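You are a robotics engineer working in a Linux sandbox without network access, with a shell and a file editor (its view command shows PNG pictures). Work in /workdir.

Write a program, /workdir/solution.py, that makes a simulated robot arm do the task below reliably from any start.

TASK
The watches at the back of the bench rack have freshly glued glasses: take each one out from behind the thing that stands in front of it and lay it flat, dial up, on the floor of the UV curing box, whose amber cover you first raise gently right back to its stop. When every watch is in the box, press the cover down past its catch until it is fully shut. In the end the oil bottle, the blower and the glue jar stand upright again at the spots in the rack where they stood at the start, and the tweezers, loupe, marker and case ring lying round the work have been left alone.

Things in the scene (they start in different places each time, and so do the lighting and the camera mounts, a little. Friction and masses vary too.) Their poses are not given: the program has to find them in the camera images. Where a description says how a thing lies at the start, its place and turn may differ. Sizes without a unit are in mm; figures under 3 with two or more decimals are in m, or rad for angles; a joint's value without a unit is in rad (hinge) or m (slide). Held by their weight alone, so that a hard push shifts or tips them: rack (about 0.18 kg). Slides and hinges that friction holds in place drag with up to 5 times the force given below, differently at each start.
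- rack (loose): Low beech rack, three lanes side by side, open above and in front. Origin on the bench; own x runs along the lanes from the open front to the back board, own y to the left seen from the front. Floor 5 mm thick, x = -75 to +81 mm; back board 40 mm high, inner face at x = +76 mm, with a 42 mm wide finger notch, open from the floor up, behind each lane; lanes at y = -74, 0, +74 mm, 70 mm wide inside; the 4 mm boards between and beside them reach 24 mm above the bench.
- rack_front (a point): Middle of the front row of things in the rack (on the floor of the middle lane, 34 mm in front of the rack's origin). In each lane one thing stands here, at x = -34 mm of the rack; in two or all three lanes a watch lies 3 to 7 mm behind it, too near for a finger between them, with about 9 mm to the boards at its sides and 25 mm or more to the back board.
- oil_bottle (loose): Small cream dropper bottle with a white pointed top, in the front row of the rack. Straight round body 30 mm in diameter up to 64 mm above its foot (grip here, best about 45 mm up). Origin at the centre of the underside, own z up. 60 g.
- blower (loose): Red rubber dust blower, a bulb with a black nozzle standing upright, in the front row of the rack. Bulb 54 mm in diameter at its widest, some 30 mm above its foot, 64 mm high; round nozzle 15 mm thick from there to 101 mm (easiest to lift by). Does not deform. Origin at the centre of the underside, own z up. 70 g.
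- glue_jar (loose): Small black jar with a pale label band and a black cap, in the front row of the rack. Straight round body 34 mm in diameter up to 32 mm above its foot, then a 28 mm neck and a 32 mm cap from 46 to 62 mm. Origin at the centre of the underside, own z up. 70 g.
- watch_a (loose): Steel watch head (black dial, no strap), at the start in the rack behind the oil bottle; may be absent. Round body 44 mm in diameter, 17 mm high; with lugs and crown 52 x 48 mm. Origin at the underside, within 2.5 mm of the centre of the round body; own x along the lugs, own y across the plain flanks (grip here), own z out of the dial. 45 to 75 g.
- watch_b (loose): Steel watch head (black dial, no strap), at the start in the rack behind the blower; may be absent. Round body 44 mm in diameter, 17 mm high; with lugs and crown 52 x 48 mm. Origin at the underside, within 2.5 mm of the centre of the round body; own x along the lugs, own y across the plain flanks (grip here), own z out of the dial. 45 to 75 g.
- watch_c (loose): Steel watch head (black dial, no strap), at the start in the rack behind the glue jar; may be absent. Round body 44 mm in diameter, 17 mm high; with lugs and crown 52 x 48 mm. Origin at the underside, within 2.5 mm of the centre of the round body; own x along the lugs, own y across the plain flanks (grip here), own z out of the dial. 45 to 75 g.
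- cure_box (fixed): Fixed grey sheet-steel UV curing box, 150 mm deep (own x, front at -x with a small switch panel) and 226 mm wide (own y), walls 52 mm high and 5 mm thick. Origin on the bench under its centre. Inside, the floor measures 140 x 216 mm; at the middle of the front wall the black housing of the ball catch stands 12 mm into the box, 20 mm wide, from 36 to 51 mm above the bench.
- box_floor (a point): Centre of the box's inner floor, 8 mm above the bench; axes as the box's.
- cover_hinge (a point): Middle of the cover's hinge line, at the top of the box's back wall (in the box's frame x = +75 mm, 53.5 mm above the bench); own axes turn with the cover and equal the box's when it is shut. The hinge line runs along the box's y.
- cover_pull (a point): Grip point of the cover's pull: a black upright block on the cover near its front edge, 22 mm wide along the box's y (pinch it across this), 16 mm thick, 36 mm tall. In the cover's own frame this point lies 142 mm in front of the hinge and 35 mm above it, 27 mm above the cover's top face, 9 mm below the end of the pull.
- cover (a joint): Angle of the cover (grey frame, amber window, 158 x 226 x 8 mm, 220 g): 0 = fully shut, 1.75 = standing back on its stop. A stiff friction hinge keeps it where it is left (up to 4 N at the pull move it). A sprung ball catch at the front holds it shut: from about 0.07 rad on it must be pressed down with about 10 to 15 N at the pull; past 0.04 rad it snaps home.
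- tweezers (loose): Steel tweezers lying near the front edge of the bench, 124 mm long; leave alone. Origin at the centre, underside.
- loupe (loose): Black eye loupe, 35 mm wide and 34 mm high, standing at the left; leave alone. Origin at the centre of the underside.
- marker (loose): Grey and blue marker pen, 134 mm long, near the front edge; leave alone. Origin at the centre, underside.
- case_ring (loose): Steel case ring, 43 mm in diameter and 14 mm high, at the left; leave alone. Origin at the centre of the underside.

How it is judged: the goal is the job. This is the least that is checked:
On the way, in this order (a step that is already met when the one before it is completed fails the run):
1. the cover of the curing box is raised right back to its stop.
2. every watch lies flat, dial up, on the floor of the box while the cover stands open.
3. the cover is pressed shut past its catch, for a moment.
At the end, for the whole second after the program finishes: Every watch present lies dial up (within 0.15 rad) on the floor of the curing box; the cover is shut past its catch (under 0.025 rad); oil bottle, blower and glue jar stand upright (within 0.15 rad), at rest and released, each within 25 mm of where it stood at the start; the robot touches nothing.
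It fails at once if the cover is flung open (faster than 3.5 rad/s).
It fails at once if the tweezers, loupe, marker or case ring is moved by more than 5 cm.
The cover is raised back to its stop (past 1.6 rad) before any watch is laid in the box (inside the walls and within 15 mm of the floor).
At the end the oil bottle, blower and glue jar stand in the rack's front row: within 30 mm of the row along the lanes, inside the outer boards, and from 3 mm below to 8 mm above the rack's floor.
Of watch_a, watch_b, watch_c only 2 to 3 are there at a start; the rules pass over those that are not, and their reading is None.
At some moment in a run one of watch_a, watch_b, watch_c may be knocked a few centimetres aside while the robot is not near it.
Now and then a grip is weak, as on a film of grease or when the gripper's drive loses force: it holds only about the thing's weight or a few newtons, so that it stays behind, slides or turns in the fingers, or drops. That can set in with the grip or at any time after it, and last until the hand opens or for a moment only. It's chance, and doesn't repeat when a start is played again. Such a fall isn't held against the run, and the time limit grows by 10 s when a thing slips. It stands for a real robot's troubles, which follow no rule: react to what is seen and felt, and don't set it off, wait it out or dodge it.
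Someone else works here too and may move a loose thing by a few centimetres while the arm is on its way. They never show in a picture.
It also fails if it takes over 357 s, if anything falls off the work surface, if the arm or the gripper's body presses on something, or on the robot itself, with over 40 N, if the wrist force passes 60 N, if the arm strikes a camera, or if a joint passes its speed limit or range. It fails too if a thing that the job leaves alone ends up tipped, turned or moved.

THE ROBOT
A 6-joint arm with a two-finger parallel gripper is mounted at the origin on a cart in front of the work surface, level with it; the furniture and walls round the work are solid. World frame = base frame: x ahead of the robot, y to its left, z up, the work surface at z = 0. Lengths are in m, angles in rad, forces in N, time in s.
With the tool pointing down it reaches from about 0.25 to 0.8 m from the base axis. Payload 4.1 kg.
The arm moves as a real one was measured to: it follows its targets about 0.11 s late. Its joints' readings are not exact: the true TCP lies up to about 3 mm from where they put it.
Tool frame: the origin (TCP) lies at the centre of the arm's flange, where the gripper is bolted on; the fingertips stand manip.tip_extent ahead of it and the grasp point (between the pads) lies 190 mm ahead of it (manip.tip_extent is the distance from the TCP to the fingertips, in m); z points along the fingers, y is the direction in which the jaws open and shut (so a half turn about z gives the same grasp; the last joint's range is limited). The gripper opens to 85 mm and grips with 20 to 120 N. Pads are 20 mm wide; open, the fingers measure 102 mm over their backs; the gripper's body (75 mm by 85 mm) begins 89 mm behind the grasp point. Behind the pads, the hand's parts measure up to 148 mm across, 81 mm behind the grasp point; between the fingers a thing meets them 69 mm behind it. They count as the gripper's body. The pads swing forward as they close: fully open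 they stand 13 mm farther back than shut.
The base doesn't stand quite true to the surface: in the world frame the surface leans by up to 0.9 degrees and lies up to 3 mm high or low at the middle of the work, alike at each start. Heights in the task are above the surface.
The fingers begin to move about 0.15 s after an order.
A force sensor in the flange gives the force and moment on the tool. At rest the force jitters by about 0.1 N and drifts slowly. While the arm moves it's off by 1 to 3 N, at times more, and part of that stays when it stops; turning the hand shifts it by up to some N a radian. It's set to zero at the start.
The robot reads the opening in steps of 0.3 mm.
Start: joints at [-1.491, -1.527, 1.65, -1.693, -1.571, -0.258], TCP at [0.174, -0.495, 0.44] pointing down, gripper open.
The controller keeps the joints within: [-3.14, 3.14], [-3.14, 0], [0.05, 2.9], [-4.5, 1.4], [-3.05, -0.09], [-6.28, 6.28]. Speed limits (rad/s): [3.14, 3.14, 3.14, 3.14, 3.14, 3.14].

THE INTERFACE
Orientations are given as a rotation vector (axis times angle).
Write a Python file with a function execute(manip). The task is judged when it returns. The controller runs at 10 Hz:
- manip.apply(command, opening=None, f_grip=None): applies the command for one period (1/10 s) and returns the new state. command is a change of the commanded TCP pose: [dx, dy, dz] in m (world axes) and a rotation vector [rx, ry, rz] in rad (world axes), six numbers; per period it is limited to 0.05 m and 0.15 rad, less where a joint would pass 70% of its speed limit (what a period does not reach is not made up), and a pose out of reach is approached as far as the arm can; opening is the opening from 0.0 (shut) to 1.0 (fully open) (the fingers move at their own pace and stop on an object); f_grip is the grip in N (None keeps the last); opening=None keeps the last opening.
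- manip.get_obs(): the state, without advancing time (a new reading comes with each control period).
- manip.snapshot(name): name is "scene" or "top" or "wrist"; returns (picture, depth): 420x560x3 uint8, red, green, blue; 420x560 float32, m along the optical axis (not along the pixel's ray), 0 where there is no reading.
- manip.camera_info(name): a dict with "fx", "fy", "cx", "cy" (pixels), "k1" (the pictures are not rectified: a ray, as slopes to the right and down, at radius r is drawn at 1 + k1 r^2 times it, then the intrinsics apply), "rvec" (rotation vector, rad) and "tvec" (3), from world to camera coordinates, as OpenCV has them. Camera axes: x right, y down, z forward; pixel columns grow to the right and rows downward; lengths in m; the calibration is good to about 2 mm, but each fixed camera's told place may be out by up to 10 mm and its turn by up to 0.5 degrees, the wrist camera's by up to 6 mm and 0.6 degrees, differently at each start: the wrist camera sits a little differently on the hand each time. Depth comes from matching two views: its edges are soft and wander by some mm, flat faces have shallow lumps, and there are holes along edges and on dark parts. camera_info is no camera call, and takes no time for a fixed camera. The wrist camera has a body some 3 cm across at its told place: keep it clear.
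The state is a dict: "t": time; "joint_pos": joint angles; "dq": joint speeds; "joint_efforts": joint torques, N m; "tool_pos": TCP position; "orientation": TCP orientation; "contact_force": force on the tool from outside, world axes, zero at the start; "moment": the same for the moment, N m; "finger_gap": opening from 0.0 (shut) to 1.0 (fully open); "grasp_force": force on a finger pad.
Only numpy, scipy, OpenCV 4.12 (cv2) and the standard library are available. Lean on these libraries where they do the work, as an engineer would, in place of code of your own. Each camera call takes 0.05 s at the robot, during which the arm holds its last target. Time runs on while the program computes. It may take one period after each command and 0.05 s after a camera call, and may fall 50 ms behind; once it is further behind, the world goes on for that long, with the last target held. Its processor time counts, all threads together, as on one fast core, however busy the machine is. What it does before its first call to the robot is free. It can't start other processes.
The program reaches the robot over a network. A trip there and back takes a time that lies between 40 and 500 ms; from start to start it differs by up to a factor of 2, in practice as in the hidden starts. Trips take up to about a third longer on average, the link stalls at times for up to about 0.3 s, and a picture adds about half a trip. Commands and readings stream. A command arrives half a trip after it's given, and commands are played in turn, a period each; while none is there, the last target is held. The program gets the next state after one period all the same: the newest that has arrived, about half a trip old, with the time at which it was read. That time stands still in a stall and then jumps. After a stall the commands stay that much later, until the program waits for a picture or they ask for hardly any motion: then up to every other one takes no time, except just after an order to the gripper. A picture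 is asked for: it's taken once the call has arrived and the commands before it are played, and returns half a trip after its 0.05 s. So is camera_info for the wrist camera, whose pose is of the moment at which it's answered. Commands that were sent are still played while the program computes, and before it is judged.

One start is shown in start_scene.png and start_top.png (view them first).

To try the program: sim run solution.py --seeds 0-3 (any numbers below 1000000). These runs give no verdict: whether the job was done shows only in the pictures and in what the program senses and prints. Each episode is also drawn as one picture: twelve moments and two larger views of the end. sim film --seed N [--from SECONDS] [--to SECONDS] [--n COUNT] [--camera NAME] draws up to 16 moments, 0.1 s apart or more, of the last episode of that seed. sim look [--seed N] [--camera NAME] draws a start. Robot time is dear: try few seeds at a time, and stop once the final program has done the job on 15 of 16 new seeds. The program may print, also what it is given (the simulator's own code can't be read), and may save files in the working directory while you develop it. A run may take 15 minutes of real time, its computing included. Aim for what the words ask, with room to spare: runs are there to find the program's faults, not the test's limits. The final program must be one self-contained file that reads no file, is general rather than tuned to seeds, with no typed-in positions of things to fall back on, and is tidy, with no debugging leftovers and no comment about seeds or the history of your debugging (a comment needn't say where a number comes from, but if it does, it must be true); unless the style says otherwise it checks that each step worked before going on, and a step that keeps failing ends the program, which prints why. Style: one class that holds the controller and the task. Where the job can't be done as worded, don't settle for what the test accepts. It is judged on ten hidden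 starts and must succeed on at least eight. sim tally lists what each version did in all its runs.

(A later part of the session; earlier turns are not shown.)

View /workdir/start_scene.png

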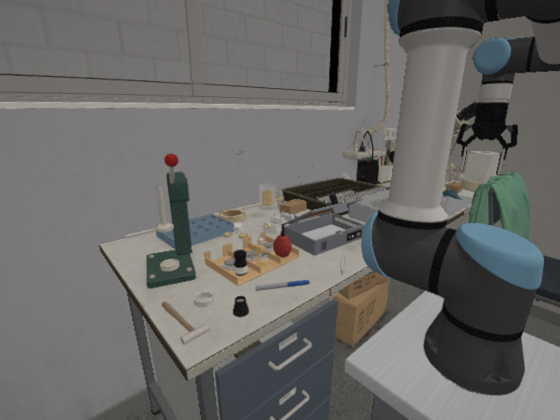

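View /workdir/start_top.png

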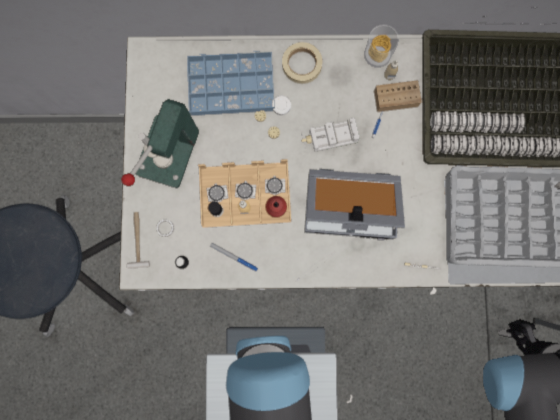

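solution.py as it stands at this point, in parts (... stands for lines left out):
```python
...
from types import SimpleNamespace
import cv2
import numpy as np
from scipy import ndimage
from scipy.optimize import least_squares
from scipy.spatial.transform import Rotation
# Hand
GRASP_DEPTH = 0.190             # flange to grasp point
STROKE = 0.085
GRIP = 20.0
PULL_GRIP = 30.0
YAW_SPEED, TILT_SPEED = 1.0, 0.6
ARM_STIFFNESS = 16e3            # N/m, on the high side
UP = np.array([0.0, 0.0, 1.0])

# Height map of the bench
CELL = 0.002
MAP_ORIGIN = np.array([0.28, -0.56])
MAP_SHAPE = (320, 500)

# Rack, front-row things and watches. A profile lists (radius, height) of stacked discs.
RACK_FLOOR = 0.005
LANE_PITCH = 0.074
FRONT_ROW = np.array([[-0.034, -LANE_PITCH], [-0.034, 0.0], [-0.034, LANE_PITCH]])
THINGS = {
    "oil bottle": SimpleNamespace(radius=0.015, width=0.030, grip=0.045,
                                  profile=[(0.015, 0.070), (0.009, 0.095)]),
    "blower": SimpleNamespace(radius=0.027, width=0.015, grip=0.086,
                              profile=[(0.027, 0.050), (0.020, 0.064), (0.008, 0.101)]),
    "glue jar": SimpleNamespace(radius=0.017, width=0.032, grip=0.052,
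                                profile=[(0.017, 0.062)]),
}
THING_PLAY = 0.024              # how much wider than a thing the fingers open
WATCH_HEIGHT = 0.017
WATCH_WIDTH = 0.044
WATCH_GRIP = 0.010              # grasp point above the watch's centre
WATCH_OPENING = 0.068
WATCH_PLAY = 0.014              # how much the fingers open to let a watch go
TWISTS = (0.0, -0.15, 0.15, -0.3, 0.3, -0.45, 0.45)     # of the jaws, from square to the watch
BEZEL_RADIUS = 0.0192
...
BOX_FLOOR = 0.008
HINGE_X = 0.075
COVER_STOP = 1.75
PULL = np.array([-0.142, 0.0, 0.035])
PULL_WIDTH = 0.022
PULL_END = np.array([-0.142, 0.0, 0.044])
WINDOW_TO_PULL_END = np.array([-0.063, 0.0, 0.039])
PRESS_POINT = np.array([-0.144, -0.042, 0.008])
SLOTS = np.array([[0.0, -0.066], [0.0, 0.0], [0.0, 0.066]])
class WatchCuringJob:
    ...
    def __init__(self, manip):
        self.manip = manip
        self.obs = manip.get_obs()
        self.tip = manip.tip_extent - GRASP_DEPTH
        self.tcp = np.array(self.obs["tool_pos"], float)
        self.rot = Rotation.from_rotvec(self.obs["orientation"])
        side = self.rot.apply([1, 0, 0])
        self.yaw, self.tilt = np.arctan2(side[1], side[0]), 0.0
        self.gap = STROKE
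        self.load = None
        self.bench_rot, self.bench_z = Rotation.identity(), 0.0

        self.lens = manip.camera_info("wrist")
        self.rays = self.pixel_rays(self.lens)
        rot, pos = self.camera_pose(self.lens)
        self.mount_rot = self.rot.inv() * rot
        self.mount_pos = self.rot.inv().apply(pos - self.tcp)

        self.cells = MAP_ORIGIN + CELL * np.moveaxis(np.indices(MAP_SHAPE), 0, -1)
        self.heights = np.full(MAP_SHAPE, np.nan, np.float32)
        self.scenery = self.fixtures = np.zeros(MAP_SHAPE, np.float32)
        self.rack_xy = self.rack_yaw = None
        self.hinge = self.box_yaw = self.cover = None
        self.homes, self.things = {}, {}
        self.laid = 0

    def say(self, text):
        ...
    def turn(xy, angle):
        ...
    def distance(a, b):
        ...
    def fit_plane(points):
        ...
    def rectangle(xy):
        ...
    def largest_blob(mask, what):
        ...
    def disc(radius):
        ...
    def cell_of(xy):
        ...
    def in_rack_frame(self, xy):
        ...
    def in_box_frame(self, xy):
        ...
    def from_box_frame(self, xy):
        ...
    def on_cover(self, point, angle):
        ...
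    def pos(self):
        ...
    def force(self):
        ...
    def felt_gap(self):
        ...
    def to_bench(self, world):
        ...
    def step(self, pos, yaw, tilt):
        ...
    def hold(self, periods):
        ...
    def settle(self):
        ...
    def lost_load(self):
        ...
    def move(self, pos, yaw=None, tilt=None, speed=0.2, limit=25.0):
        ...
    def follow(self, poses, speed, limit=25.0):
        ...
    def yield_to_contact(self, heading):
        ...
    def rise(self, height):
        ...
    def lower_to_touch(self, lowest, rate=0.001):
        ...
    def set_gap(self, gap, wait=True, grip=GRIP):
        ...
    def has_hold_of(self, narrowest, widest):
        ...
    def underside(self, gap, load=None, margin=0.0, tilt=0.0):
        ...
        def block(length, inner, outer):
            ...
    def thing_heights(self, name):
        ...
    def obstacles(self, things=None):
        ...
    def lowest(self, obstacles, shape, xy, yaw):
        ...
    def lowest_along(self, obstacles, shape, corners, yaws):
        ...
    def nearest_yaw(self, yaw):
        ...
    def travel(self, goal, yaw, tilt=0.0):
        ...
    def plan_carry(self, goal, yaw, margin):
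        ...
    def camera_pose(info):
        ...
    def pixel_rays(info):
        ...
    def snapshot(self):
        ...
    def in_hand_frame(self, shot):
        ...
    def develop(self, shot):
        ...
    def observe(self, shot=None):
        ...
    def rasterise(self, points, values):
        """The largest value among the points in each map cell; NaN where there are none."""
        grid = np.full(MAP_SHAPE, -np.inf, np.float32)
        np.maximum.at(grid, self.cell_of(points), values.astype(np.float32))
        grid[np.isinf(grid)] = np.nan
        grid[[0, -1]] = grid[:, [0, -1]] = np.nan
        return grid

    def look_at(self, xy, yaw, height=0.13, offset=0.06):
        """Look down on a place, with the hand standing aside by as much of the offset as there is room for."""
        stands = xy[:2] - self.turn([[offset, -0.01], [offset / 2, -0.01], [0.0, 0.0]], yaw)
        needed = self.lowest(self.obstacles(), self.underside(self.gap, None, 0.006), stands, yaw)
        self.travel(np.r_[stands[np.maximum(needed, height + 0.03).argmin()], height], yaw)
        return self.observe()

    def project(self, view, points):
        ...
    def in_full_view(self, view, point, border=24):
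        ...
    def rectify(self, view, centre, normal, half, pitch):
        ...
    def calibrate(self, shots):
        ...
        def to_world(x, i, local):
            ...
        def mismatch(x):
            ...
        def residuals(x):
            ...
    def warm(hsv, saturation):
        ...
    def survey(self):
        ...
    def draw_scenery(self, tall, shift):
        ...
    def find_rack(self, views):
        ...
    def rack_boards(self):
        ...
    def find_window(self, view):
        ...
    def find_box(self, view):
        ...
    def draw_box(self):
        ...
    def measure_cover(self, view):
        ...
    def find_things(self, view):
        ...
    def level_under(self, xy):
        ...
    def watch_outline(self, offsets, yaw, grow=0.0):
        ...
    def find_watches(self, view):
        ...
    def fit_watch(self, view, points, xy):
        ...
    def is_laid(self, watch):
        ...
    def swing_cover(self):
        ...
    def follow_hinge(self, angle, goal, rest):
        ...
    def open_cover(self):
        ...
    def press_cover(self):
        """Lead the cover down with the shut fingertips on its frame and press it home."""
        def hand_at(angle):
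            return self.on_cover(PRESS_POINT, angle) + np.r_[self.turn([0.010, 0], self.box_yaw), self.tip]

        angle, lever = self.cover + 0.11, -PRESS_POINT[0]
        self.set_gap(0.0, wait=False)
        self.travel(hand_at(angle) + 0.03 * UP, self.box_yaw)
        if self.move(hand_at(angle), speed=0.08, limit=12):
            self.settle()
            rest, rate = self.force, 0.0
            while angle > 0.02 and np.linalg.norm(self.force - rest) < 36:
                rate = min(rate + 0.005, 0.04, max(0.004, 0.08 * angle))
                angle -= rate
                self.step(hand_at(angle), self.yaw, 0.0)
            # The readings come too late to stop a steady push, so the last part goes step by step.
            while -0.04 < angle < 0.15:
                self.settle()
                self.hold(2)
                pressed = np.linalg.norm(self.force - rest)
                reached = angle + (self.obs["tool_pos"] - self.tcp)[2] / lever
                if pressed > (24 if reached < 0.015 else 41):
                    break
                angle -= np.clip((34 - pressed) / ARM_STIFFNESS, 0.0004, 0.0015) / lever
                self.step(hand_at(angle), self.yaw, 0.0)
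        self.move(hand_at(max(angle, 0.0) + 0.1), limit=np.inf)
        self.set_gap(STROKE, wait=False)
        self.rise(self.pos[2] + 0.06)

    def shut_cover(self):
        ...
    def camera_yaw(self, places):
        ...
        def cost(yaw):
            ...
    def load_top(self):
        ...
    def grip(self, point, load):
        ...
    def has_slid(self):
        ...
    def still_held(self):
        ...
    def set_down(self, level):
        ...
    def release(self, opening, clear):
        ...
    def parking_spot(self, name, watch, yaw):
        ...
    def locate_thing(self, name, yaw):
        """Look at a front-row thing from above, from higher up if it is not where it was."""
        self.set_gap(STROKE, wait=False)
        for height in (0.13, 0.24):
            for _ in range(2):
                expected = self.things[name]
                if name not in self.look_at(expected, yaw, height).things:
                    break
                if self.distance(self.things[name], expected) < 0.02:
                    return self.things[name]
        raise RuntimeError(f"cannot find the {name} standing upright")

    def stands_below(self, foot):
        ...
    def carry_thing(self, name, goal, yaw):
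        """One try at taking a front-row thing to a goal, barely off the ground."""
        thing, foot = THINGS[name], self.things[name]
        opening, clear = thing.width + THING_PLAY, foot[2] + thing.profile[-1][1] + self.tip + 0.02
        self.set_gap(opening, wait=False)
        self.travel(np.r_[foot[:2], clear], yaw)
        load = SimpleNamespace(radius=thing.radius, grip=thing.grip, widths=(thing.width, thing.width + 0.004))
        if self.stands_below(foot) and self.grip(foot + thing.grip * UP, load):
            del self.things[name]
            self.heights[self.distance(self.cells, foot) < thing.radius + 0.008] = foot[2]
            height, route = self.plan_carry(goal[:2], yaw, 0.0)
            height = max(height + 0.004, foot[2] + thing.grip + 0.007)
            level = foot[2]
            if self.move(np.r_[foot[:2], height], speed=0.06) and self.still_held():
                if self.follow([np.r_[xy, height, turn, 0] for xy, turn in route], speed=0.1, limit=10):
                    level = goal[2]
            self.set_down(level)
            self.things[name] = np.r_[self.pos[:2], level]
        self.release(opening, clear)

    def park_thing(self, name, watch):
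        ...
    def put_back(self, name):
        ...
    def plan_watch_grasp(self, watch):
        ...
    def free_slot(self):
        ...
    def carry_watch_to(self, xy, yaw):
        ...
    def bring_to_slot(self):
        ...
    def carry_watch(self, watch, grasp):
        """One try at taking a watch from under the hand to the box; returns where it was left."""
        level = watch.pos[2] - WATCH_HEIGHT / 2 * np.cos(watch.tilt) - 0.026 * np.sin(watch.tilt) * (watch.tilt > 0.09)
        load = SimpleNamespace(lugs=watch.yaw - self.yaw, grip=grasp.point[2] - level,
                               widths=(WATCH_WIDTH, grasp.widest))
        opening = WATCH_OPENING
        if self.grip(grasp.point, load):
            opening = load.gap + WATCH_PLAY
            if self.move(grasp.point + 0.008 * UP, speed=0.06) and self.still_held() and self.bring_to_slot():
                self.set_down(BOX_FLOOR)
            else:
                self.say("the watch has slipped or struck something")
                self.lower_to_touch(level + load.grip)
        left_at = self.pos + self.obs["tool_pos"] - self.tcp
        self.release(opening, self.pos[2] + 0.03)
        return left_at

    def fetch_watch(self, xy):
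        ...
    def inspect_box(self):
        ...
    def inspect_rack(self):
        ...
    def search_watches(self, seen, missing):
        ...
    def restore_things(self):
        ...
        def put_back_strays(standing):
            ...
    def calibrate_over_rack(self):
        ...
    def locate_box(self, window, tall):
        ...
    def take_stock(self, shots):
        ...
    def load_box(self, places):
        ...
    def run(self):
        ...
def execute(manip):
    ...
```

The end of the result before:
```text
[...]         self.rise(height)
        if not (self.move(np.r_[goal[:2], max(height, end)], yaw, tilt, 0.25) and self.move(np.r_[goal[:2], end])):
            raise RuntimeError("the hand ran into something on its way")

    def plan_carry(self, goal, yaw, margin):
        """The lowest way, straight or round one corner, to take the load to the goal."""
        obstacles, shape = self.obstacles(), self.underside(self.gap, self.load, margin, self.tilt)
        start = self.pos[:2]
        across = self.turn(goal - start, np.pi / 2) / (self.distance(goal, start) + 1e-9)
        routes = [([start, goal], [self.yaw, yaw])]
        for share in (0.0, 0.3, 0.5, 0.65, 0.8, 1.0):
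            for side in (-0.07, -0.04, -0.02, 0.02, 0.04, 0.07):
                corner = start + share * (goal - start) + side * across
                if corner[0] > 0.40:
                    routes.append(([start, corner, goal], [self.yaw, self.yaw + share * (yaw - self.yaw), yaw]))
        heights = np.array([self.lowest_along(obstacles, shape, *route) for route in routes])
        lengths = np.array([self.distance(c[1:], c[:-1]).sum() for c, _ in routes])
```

```bash
cd /workdir; python3 - <<'E'
s=open('solution.py').read()
def rep(a,b):
    global s
    assert s.count(a)==1,a
    s=s.replace(a,b)
rep("UP = np.array([0.0, 0.0, 1.0])\n","LOOK_HEIGHT = 0.145             # of the grasp point, for a close look from above\nUP = np.array([0.0, 0.0, 1.0])\n")
rep("yaw, height=0.13, offset","yaw, height=LOOK_HEIGHT, offset")
rep("np.maximum(needed, height + 0.03)","np.maximum(needed, height + 0.015)")
rep("for height in (0.13, 0.24):","for height in (LOOK_HEIGHT, 0.24):")
rep("        self.release(opening, clear)\n","        self.release(opening, LOOK_HEIGHT)\n")
rep("self.release(opening, self.pos[2] + 0.03)","self.release(opening, 0.08)")
rep("""        self.set_gap(STROKE, wait=False)
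        self.rise(self.pos[2] + 0.06)
""","""        self.rise(self.pos[2] + 0.06)
        self.set_gap(STROKE, wait=False)
""")
rep("opening, clear = thing.width","opening, hover = thing.width")
rep("self.travel(np.r_[foot[:2], clear], yaw)","self.travel(np.r_[foot[:2], hover], yaw)")
rep("""        self.heights = np.full(MAP_SHAPE, np.nan, np.float32)
        self.scenery = self.fixtures = np.zeros(MAP_SHAPE, np.float32)
""","""        self.heights = np.full(MAP_SHAPE, np.nan, np.float32)       # as last seen; NaN where never seen
        self.scenery = np.zeros(MAP_SHAPE, np.float32)              # tall things round the work
        self.fixtures = self.scenery                                # those and the box
""")
rep("""        self.homes, self.things = {}, {}
        self.laid = 0
""","""        self.homes, self.things = {}, {}        # feet of the front-row things: at the start, and now
        self.laid = 0                           # watches last seen lying in the box
""")
open('solution.py','w').write(s)
E
time sim run solution.py --seeds 200-207
```

```text
seed 200: ran (175.32 s, 5.1 s of it while the program computed)
  peaks (forces smoothed over 0.04 s; joint_speed as a share of its limit): {'wrist_N': 38.02, 'joint_speed': 0.55}
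  printed:
    [  9.0 s] wrist camera corrected by [-0.7  1.6 -3.6] mm on 87 features
    [ 12.4 s] 3 watches in the rack, cover at 0.57 rad
    [ 30.8 s] cover stands open at 1.76 rad
    [ 61.8 s] 1 of 3 watches lie in the box
    [ 90.8 s] 2 of 3 watches lie in the box
    [121.6 s] 3 of 3 watches lie in the box
    [138.0 s] cover is shut (0.002 rad)
    [149.8 s] blower stands 2 mm from its spot
    [161.0 s] glue jar stands 0 mm from its spot
    [172.4 s] oil bottle stands 1 mm from its spot
    [173.9 s] job done
seed 201: ran (134.32 s, 4.21 s of it while the program computed)
  peaks (forces smoothed over 0.04 s; joint_speed as a share of its limit): {'wrist_N': 37.94, 'joint_speed': 0.55}; upsets: ['watch_c knocked at 10.8 s']
  printed:
    [  8.9 s] wrist camera corrected by [ 0.7  1.  -2.5] mm on 74 features
    [ 12.3 s] 2 watches in the rack, cover at 0.51 rad
    [ 31.6 s] cover stands open at 1.76 rad
    [ 61.3 s] 1 of 2 watches lie in the box
    [ 91.9 s] 2 of 2 watches lie in the box
    [107.8 s] cover is shut (0.002 rad)
    [120.0 s] blower stands 1 mm from its spot
    [131.3 s] glue jar stands 1 mm from its spot
    [132.9 s] job done
seed 202: ran (187.07 s, 5.22 s of it while the program computed)
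  peaks (forces smoothed over 0.04 s; joint_speed as a share of its limit): {'wrist_N': 29.91, 'joint_speed': 0.5}; upsets: ['watch_a knocked at 33.7 s']
  printed:
    [ 10.2 s] wrist camera corrected by [ 5.4  2.5 -4.3] mm on 74 features
    [ 13.5 s] 3 watches in the rack, cover at 0.32 rad
    [ 33.5 s] cover stands open at 1.75 rad
    [ 63.2 s] 1 of 3 watches lie in the box
    [ 95.0 s] 2 of 3 watches lie in the box
    [133.0 s] 3 of 3 watches lie in the box
    [148.6 s] cover is shut (0.002 rad)
    [161.0 s] glue jar stands 0 mm from its spot
    [172.8 s] oil bottle stands 1 mm from its spot
    [184.2 s] blower stands 2 mm from its spot
    [185.7 s] job done
seed 203: ran (138.03 s, 4.31 s of it while the program computed)
  peaks (forces smoothed over 0.04 s; joint_speed as a share of its limit): {'wrist_N': 32.83, 'joint_speed': 0.64}; upsets: ['watch_c knocked at 14.7 s']
  printed:
    [  8.9 s] wrist camera corrected by [ 1.8 -0.8 -6.5] mm on 69 features
    [ 11.8 s] 2 watches in the rack, cover at 0.73 rad
    [ 29.1 s] cover stands open at 1.77 rad
    [ 57.6 s] 1 of 2 watches lie in the box
    [ 78.0 s] the grip does not hold
    [ 78.0 s] the watch has slipped or struck something
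    [ 95.8 s] 2 of 2 watches lie in the box
    [111.7 s] cover is shut (0.002 rad)
    [124.2 s] oil bottle stands 0 mm from its spot
    [135.3 s] glue jar stands 0 mm from its spot
    [136.7 s] job done
seed 204: ran (190.3 s, 5.55 s of it while the program computed)
  peaks (forces smoothed over 0.04 s; joint_speed as a share of its limit): {'wrist_N': 28.71, 'joint_speed': 0.58}; upsets: ['watch_a knocked at 23.9 s']
  printed:
    [  9.0 s] wrist camera corrected by [ 1.3  1.6 -2.4] mm on 55 features
    [ 11.7 s] 3 watches in the rack, cover at 0.36 rad
    [ 32.0 s] cover stands open at 1.76 rad
    [ 63.5 s] 1 of 3 watches lie in the box
    [ 84.8 s] the grip does not hold
    [ 84.8 s] the watch has slipped or struck something
    [102.6 s] 2 of 3 watches lie in the box
    [134.6 s] 3 of 3 watches lie in the box
    [150.2 s] cover is shut (0.002 rad)
    [163.2 s] glue jar stands 1 mm from its spot
    [174.9 s] blower stands 0 mm from its spot
    [187.2 s] oil bottle stands 0 mm from its spot
    [188.9 s] job done
seed 205: ran (127.47 s, 3.92 s of it while the program computed)
  peaks (forces smoothed over 0.04 s; joint_speed as a share of its limit): {'wrist_N': 33.63, 'joint_speed': 0.63}; upsets: ['watch_b knocked at 13.4 s']
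  printed:
    [  8.5 s] wrist camera corrected by [-4.5  2.9  1.8] mm on 57 features
    [ 11.3 s] 2 watches in the rack, cover at 0.74 rad
    [ 29.1 s] cover stands open at 1.77 rad
    [ 57.0 s] 1 of 2 watches lie in the box
    [ 86.1 s] 2 of 2 watches lie in the box
    [102.1 s] cover is shut (0.002 rad)
    [113.9 s] blower stands 0 mm from its spot
    [124.8 s] glue jar stands 1 mm from its spot
    [126.1 s] job done
seed 206: ran (192.55 s, 4.59 s of it while the program computed)
  peaks (forces smoothed over 0.04 s; joint_speed as a share of its limit): {'wrist_N': 32.18, 'joint_speed': 0.59}; upsets: ['watch_b knocked at 59.9 s']
  printed:
    [ 10.0 s] wrist camera corrected by [-1.4  0.4 -4.1] mm on 95 features
    [ 12.9 s] 3 watches in the rack, cover at 0.41 rad
    [ 33.0 s] cover stands open at 1.75 rad
    [ 63.5 s] 1 of 3 watches lie in the box
    [ 84.8 s] the grip does not hold
    [ 84.8 s] the watch has slipped or struck something
    [104.3 s] 2 of 3 watches lie in the box
    [135.6 s] 3 of 3 watches lie in the box
    [152.3 s] cover is shut (0.001 rad)
    [165.6 s] glue jar stands 0 mm from its spot
    [177.5 s] blower stands 0 mm from its spot
    [189.7 s] oil bottle stands 1 mm from its spot
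    [191.2 s] job done
seed 207: ran (147.06 s, 3.27 s of it while the program computed)
  peaks (forces smoothed over 0.04 s; joint_speed as a share of its limit): {'wrist_N': 30.63, 'joint_speed': 0.55}; upsets: ['watch_c knocked at 63.9 s']
  printed:
    [ 10.0 s] wrist camera corrected by [-4.7  3.8 -0.4] mm on 99 features
    [ 13.3 s] 2 watches in the rack, cover at 0.34 rad
    [ 32.9 s] cover stands open at 1.76 rad
    [ 64.3 s] 1 of 2 watches lie in the box
    [102.0 s] 2 of 2 watches lie in the box
    [117.7 s] cover is shut (0.002 rad)
    [132.4 s] blower stands 1 mm from its spot
    [144.2 s] glue jar stands 0 mm from its spot
    [145.6 s] job done
seed 200 drawn, picture: /workdir/pics/film_43_200.png
seed 201 drawn, picture: /workdir/pics/film_43_201.png
seed 202 drawn, picture: /workdir/pics/film_43_202.png
seed 203 drawn, picture: /workdir/pics/film_43_203.png
seed 204 drawn, picture: /workdir/pics/film_43_204.png
seed 205 drawn, picture: /workdir/pics/film_43_205.png
seed 206 drawn, picture: /workdir/pics/film_43_206.png
seed 207 drawn, picture: /workdir/pics/film_43_207.png
8 run

real	12m12.067s
user	0m0.032s
sys	0m0.007s
```

```bash
cd /workdir; sim run solution.py --seeds 208-215; sim tally | tail -3; python3 -c "
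import cv2,numpy as np,glob
for k,r in (('a',range(200,208)),('b',range(208,216))):
    L=[cv2.resize(cv2.imread(glob.glob('pics/film_*_%d.png'%s)[0])[675:],None,fx=.75,fy=.75,interpolation=cv2.INTER_AREA) for s in r]
    cv2.imwrite('pics/%s.png'%k,np.vstack([np.hstack(L[i:i+2]) for i in range(0,8,2)]))"
```

View /workdir/pics/a.png

View /workdir/pics/b.png

```text
seed 208: ran (128.5 s, 3.23 s of it while the program computed)
  peaks (forces smoothed over 0.04 s; joint_speed as a share of its limit): {'wrist_N': 29.47, 'joint_speed': 0.56}; upsets: ['watch_b knocked at 31.3 s']
  printed:
    [  9.3 s] wrist camera corrected by [-2.2 -2.7  3.1] mm on 57 features
    [ 12.4 s] 2 watches in the rack, cover at 0.40 rad
    [ 31.1 s] cover stands open at 1.76 rad
    [ 59.3 s] 1 of 2 watches lie in the box
    [ 87.6 s] 2 of 2 watches lie in the box
    [103.2 s] cover is shut (0.002 rad)
    [114.9 s] blower stands 1 mm from its spot
    [125.8 s] glue jar stands 0 mm from its spot
    [127.2 s] job done
seed 209: ran (132.2 s, 3.51 s of it while the program computed)
  peaks (forces smoothed over 0.04 s; joint_speed as a share of its limit): {'wrist_N': 32.63, 'joint_speed': 0.46}
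  printed:
    [  9.2 s] wrist camera corrected by [0.6 1.4 1.3] mm on 104 features
    [ 12.1 s] 2 watches in the rack, cover at 0.63 rad
    [ 29.7 s] cover stands open at 1.76 rad
    [ 60.4 s] 1 of 2 watches lie in the box
    [ 89.7 s] 2 of 2 watches lie in the box
    [106.0 s] cover is shut (0.002 rad)
    [118.4 s] oil bottle stands 0 mm from its spot
    [129.3 s] blower stands 0 mm from its spot
    [130.8 s] job done
seed 210: ran (130.47 s, 3.76 s of it while the program computed)
  peaks (forces smoothed over 0.04 s; joint_speed as a share of its limit): {'wrist_N': 30.93, 'joint_speed': 0.46}; upsets: ['watch_a knocked at 51.6 s']
  printed:
    [  9.6 s] wrist camera corrected by [ 3.9 -3.4 -1.4] mm on 115 features
    [ 12.3 s] 2 watches in the rack, cover at 0.74 rad
    [ 29.8 s] cover stands open at 1.76 rad
    [ 57.7 s] 1 of 2 watches lie in the box
    [ 87.6 s] 2 of 2 watches lie in the box
    [103.8 s] cover is shut (0.002 rad)
    [116.4 s] oil bottle stands 1 mm from its spot
    [127.5 s] glue jar stands 0 mm from its spot
    [129.1 s] job done
seed 211: ran (139.63 s, 4.69 s of it while the program computed)
  peaks (forces smoothed over 0.04 s; joint_speed as a share of its limit): {'wrist_N': 33.93, 'joint_speed': 0.61}; upsets: ['watch_c knocked at 28.1 s']
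  printed:
    [  8.6 s] wrist camera corrected by [-2.  1. -1.] mm on 102 features
    [ 11.6 s] 2 watches in the rack, cover at 0.40 rad
    [ 31.3 s] cover stands open at 1.76 rad
    [ 61.9 s] 1 of 2 watches lie in the box
    [ 94.9 s] 2 of 2 watches lie in the box
    [110.6 s] cover is shut (0.003 rad)
    [125.9 s] blower stands 0 mm from its spot
    [136.8 s] glue jar stands 0 mm from its spot
    [138.2 s] job done
seed 212: ran (133.41 s, 3.7 s of it while the program computed)
  peaks (forces smoothed over 0.04 s; joint_speed as a share of its limit): {'wrist_N': 30.66, 'joint_speed': 0.56}
  printed:
    [  9.6 s] wrist camera corrected by [6.2 3.1 1.3] mm on 110 features
    [ 12.8 s] 2 watches in the rack, cover at 0.34 rad
    [ 32.3 s] cover stands open at 1.75 rad
    [ 61.5 s] 1 of 2 watches lie in the box
    [ 91.8 s] 2 of 2 watches lie in the box
    [107.3 s] cover is shut (0.001 rad)
    [119.4 s] blower stands 1 mm from its spot
    [130.7 s] oil bottle stands 1 mm from its spot
    [132.1 s] job done
seed 213: ran (174.71 s, 5.88 s of it while the program computed)
  peaks (forces smoothed over 0.04 s; joint_speed as a share of its limit): {'wrist_N': 35.28, 'joint_speed': 0.55}
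  printed:
    [  9.0 s] wrist camera corrected by [ 1.5 -0.7  0.2] mm on 101 features
    [ 12.0 s] 3 watches in the rack, cover at 0.38 rad
    [ 31.4 s] cover stands open at 1.75 rad
    [ 59.5 s] 1 of 3 watches lie in the box
    [ 89.0 s] 2 of 3 watches lie in the box
    [121.5 s] 3 of 3 watches lie in the box
    [137.4 s] cover is shut (0.002 rad)
    [150.1 s] oil bottle stands 0 mm from its spot
    [161.0 s] blower stands 1 mm from its spot
    [172.0 s] glue jar stands 0 mm from its spot
    [173.3 s] job done
seed 214: ran (179.5 s, 4.46 s of it while the program computed)
  peaks (forces smoothed over 0.04 s; joint_speed as a share of its limit): {'wrist_N': 30.71, 'joint_speed': 0.56}; upsets: ['watch_c knocked at 21.9 s']
  printed:
    [  9.9 s] wrist camera corrected by [-1.5 -1.5 -1.2] mm on 85 features
    [ 12.8 s] 3 watches in the rack, cover at 0.49 rad
    [ 31.7 s] cover stands open at 1.76 rad
    [ 61.0 s] 1 of 3 watches lie in the box
    [ 91.5 s] 2 of 3 watches lie in the box
    [123.5 s] 3 of 3 watches lie in the box
    [139.7 s] cover is shut (0.003 rad)
    [152.7 s] glue jar stands 0 mm from its spot
    [164.9 s] oil bottle stands 0 mm from its spot
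    [176.5 s] blower stands 1 mm from its spot
    [178.1 s] job done
seed 215: ran (176.89 s, 4.88 s of it while the program computed)
  peaks (forces smoothed over 0.04 s; joint_speed as a share of its limit): {'wrist_N': 31.16, 'joint_speed': 0.57}; upsets: ['watch_a knocked at 55.4 s']
  printed:
    [  9.1 s] wrist camera corrected by [-0.4 -0.1 -2.6] mm on 89 features
    [ 12.4 s] 3 watches in the rack, cover at 0.54 rad
    [ 31.4 s] cover stands open at 1.76 rad
    [ 61.0 s] 1 of 3 watches lie in the box
    [ 91.0 s] 2 of 3 watches lie in the box
    [122.4 s] 3 of 3 watches lie in the box
    [138.0 s] cover is shut (0.002 rad)
    [151.0 s] oil bottle stands 1 mm from its spot
    [162.5 s] blower stands 0 mm from its spot
    [173.9 s] glue jar stands 1 mm from its spot
    [175.5 s] job done
seed 208 drawn, picture: /workdir/pics/film_51_208.png
seed 209 drawn, picture: /workdir/pics/film_51_209.png
seed 210 drawn, picture: /workdir/pics/film_51_210.png
seed 211 drawn, picture: /workdir/pics/film_51_211.png
seed 212 drawn, picture: /workdir/pics/film_51_212.png
seed 213 drawn, picture: /workdir/pics/film_51_213.png
seed 214 drawn, picture: /workdir/pics/film_51_214.png
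seed 215 drawn, picture: /workdir/pics/film_51_215.png
8 run
version 9, dev/cap.py: 3 runs, on seeds 102,105,107; peak wrist force 2 N, highest fall 0 mm, largest shift of a thing to be left alone 0 mm
version 10, dev/dbg.py: 4 runs, on seeds 102-103,105,107; peak wrist force 34 N, highest fall 0 mm, largest shift of a thing to be left alone 3 mm
version 11, solution.py as it stands: 16 runs, on seeds 200-215; peak wrist force 38 N, highest fall 0 mm, largest shift of a thing to be left alone 5 mm
```

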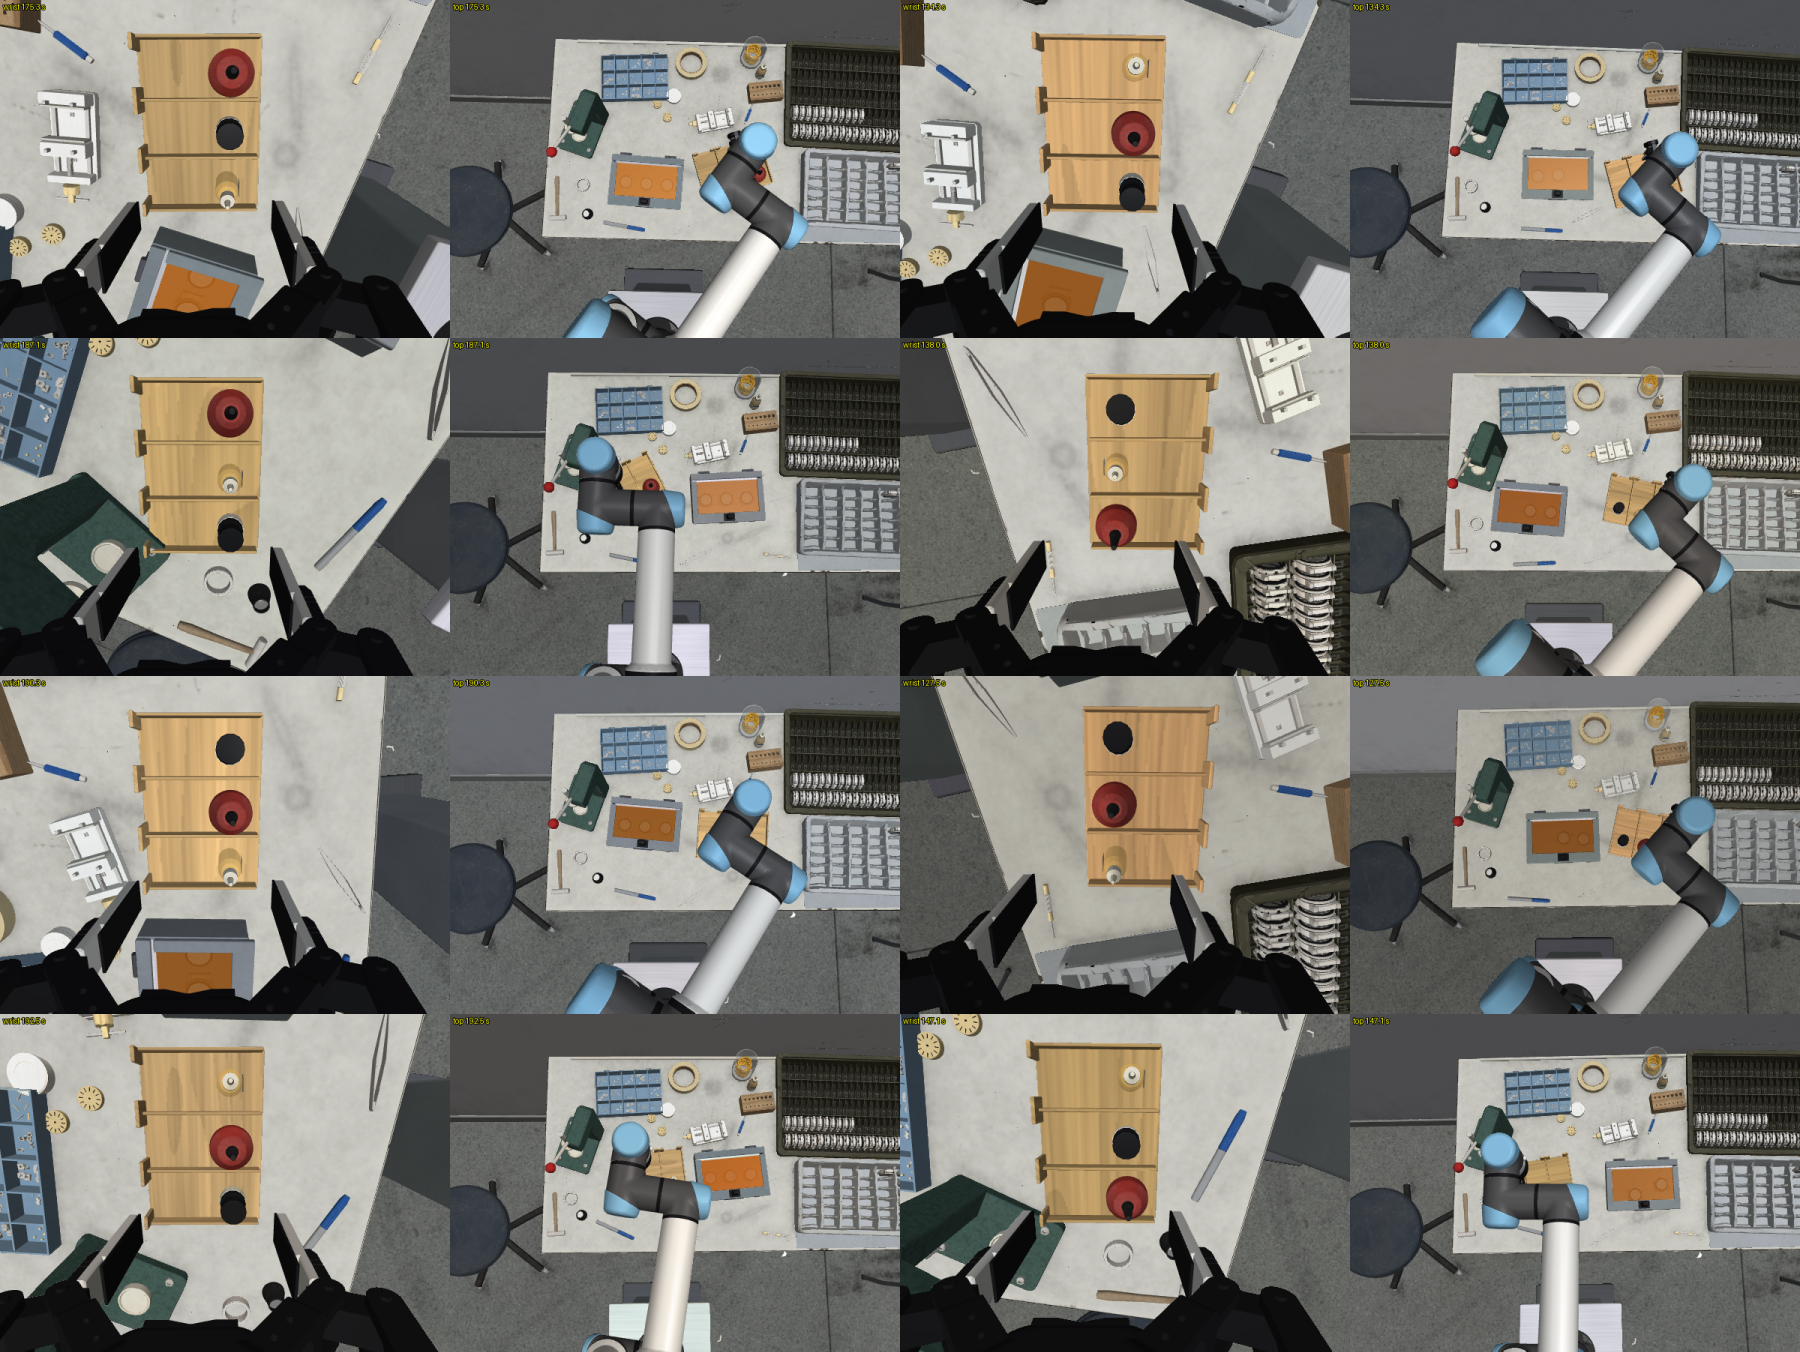

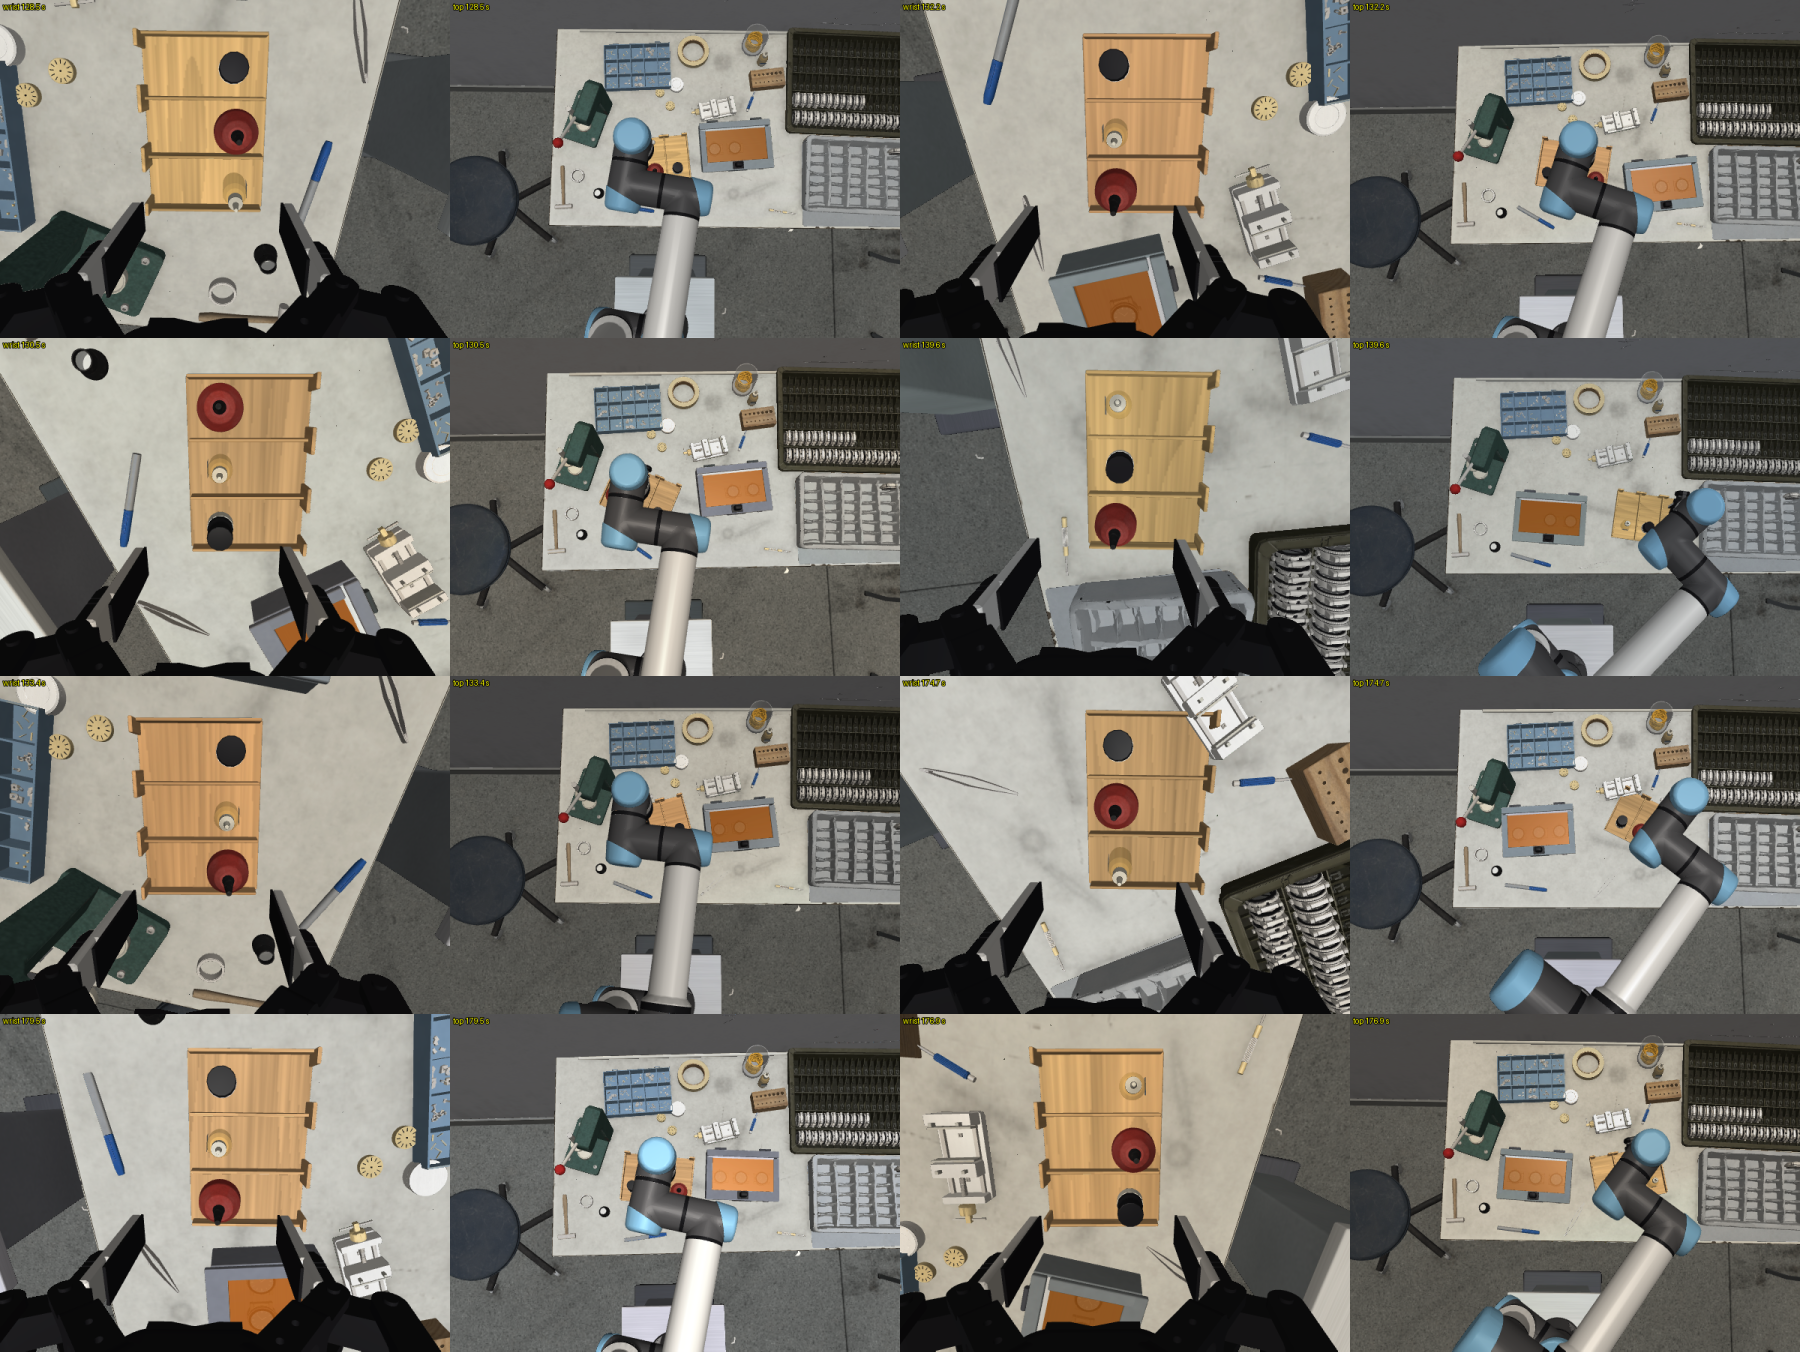

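```bash
cd /workdir; grep -nEi 'seed|debug|pickle|open\(|TODO' solution.py; grep -c '^class ' solution.py; rm -rf data __pycache__ dev/__pycache__; sim tally
```

```text
1
version 1, dev/probe.py: 1 runs, on seeds 0; peak wrist force 0 N, highest fall 0 mm, largest shift of a thing to be left alone 0 mm
version 2, dev/probe.py: 3 runs, on seeds 1,6,8; peak wrist force 2 N, highest fall 0 mm, largest shift of a thing to be left alone 0 mm
version 3, dev/exp1.py: 2 runs, on seeds 2-3; peak wrist force 2 N, highest fall 0 mm, largest shift of a thing to be left alone 0 mm
version 4, dev/exp1.py: 1 runs, on seeds 2; peak wrist force 42 N, highest fall 0 mm, largest shift of a thing to be left alone 1 mm
version 5, dev/dbg.py: 5 runs, on seeds 2,5-8; peak wrist force 60 N, highest fall 0 mm, largest shift of a thing to be left alone 73 mm
version 6, dev/dbg.py: 4 runs, on seeds 6-9; peak wrist force 36 N, highest fall 0 mm, largest shift of a thing to be left alone 3 mm
version 7, dev/drop.py: 4 runs, on seeds 10-13; peak wrist force 31 N, highest fall 66 mm, largest shift of a thing to be left alone 87 mm
version 8, solution.py: 8 runs, on seeds 100-107; peak wrist force 48 N, highest fall 37 mm, largest shift of a thing to be left alone 189 mm
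version 9, dev/cap.py: 3 runs, on seeds 102,105,107; peak wrist force 2 N, highest fall 0 mm, largest shift of a thing to be left alone 0 mm
version 10, dev/dbg.py: 4 runs, on seeds 102-103,105,107; peak wrist force 34 N, highest fall 0 mm, largest shift of a thing to be left alone 3 mm
version 11, solution.py as it stands: 16 runs, on seeds 200-215; peak wrist force 38 N, highest fall 0 mm, largest shift of a thing to be left alone 5 mm
```

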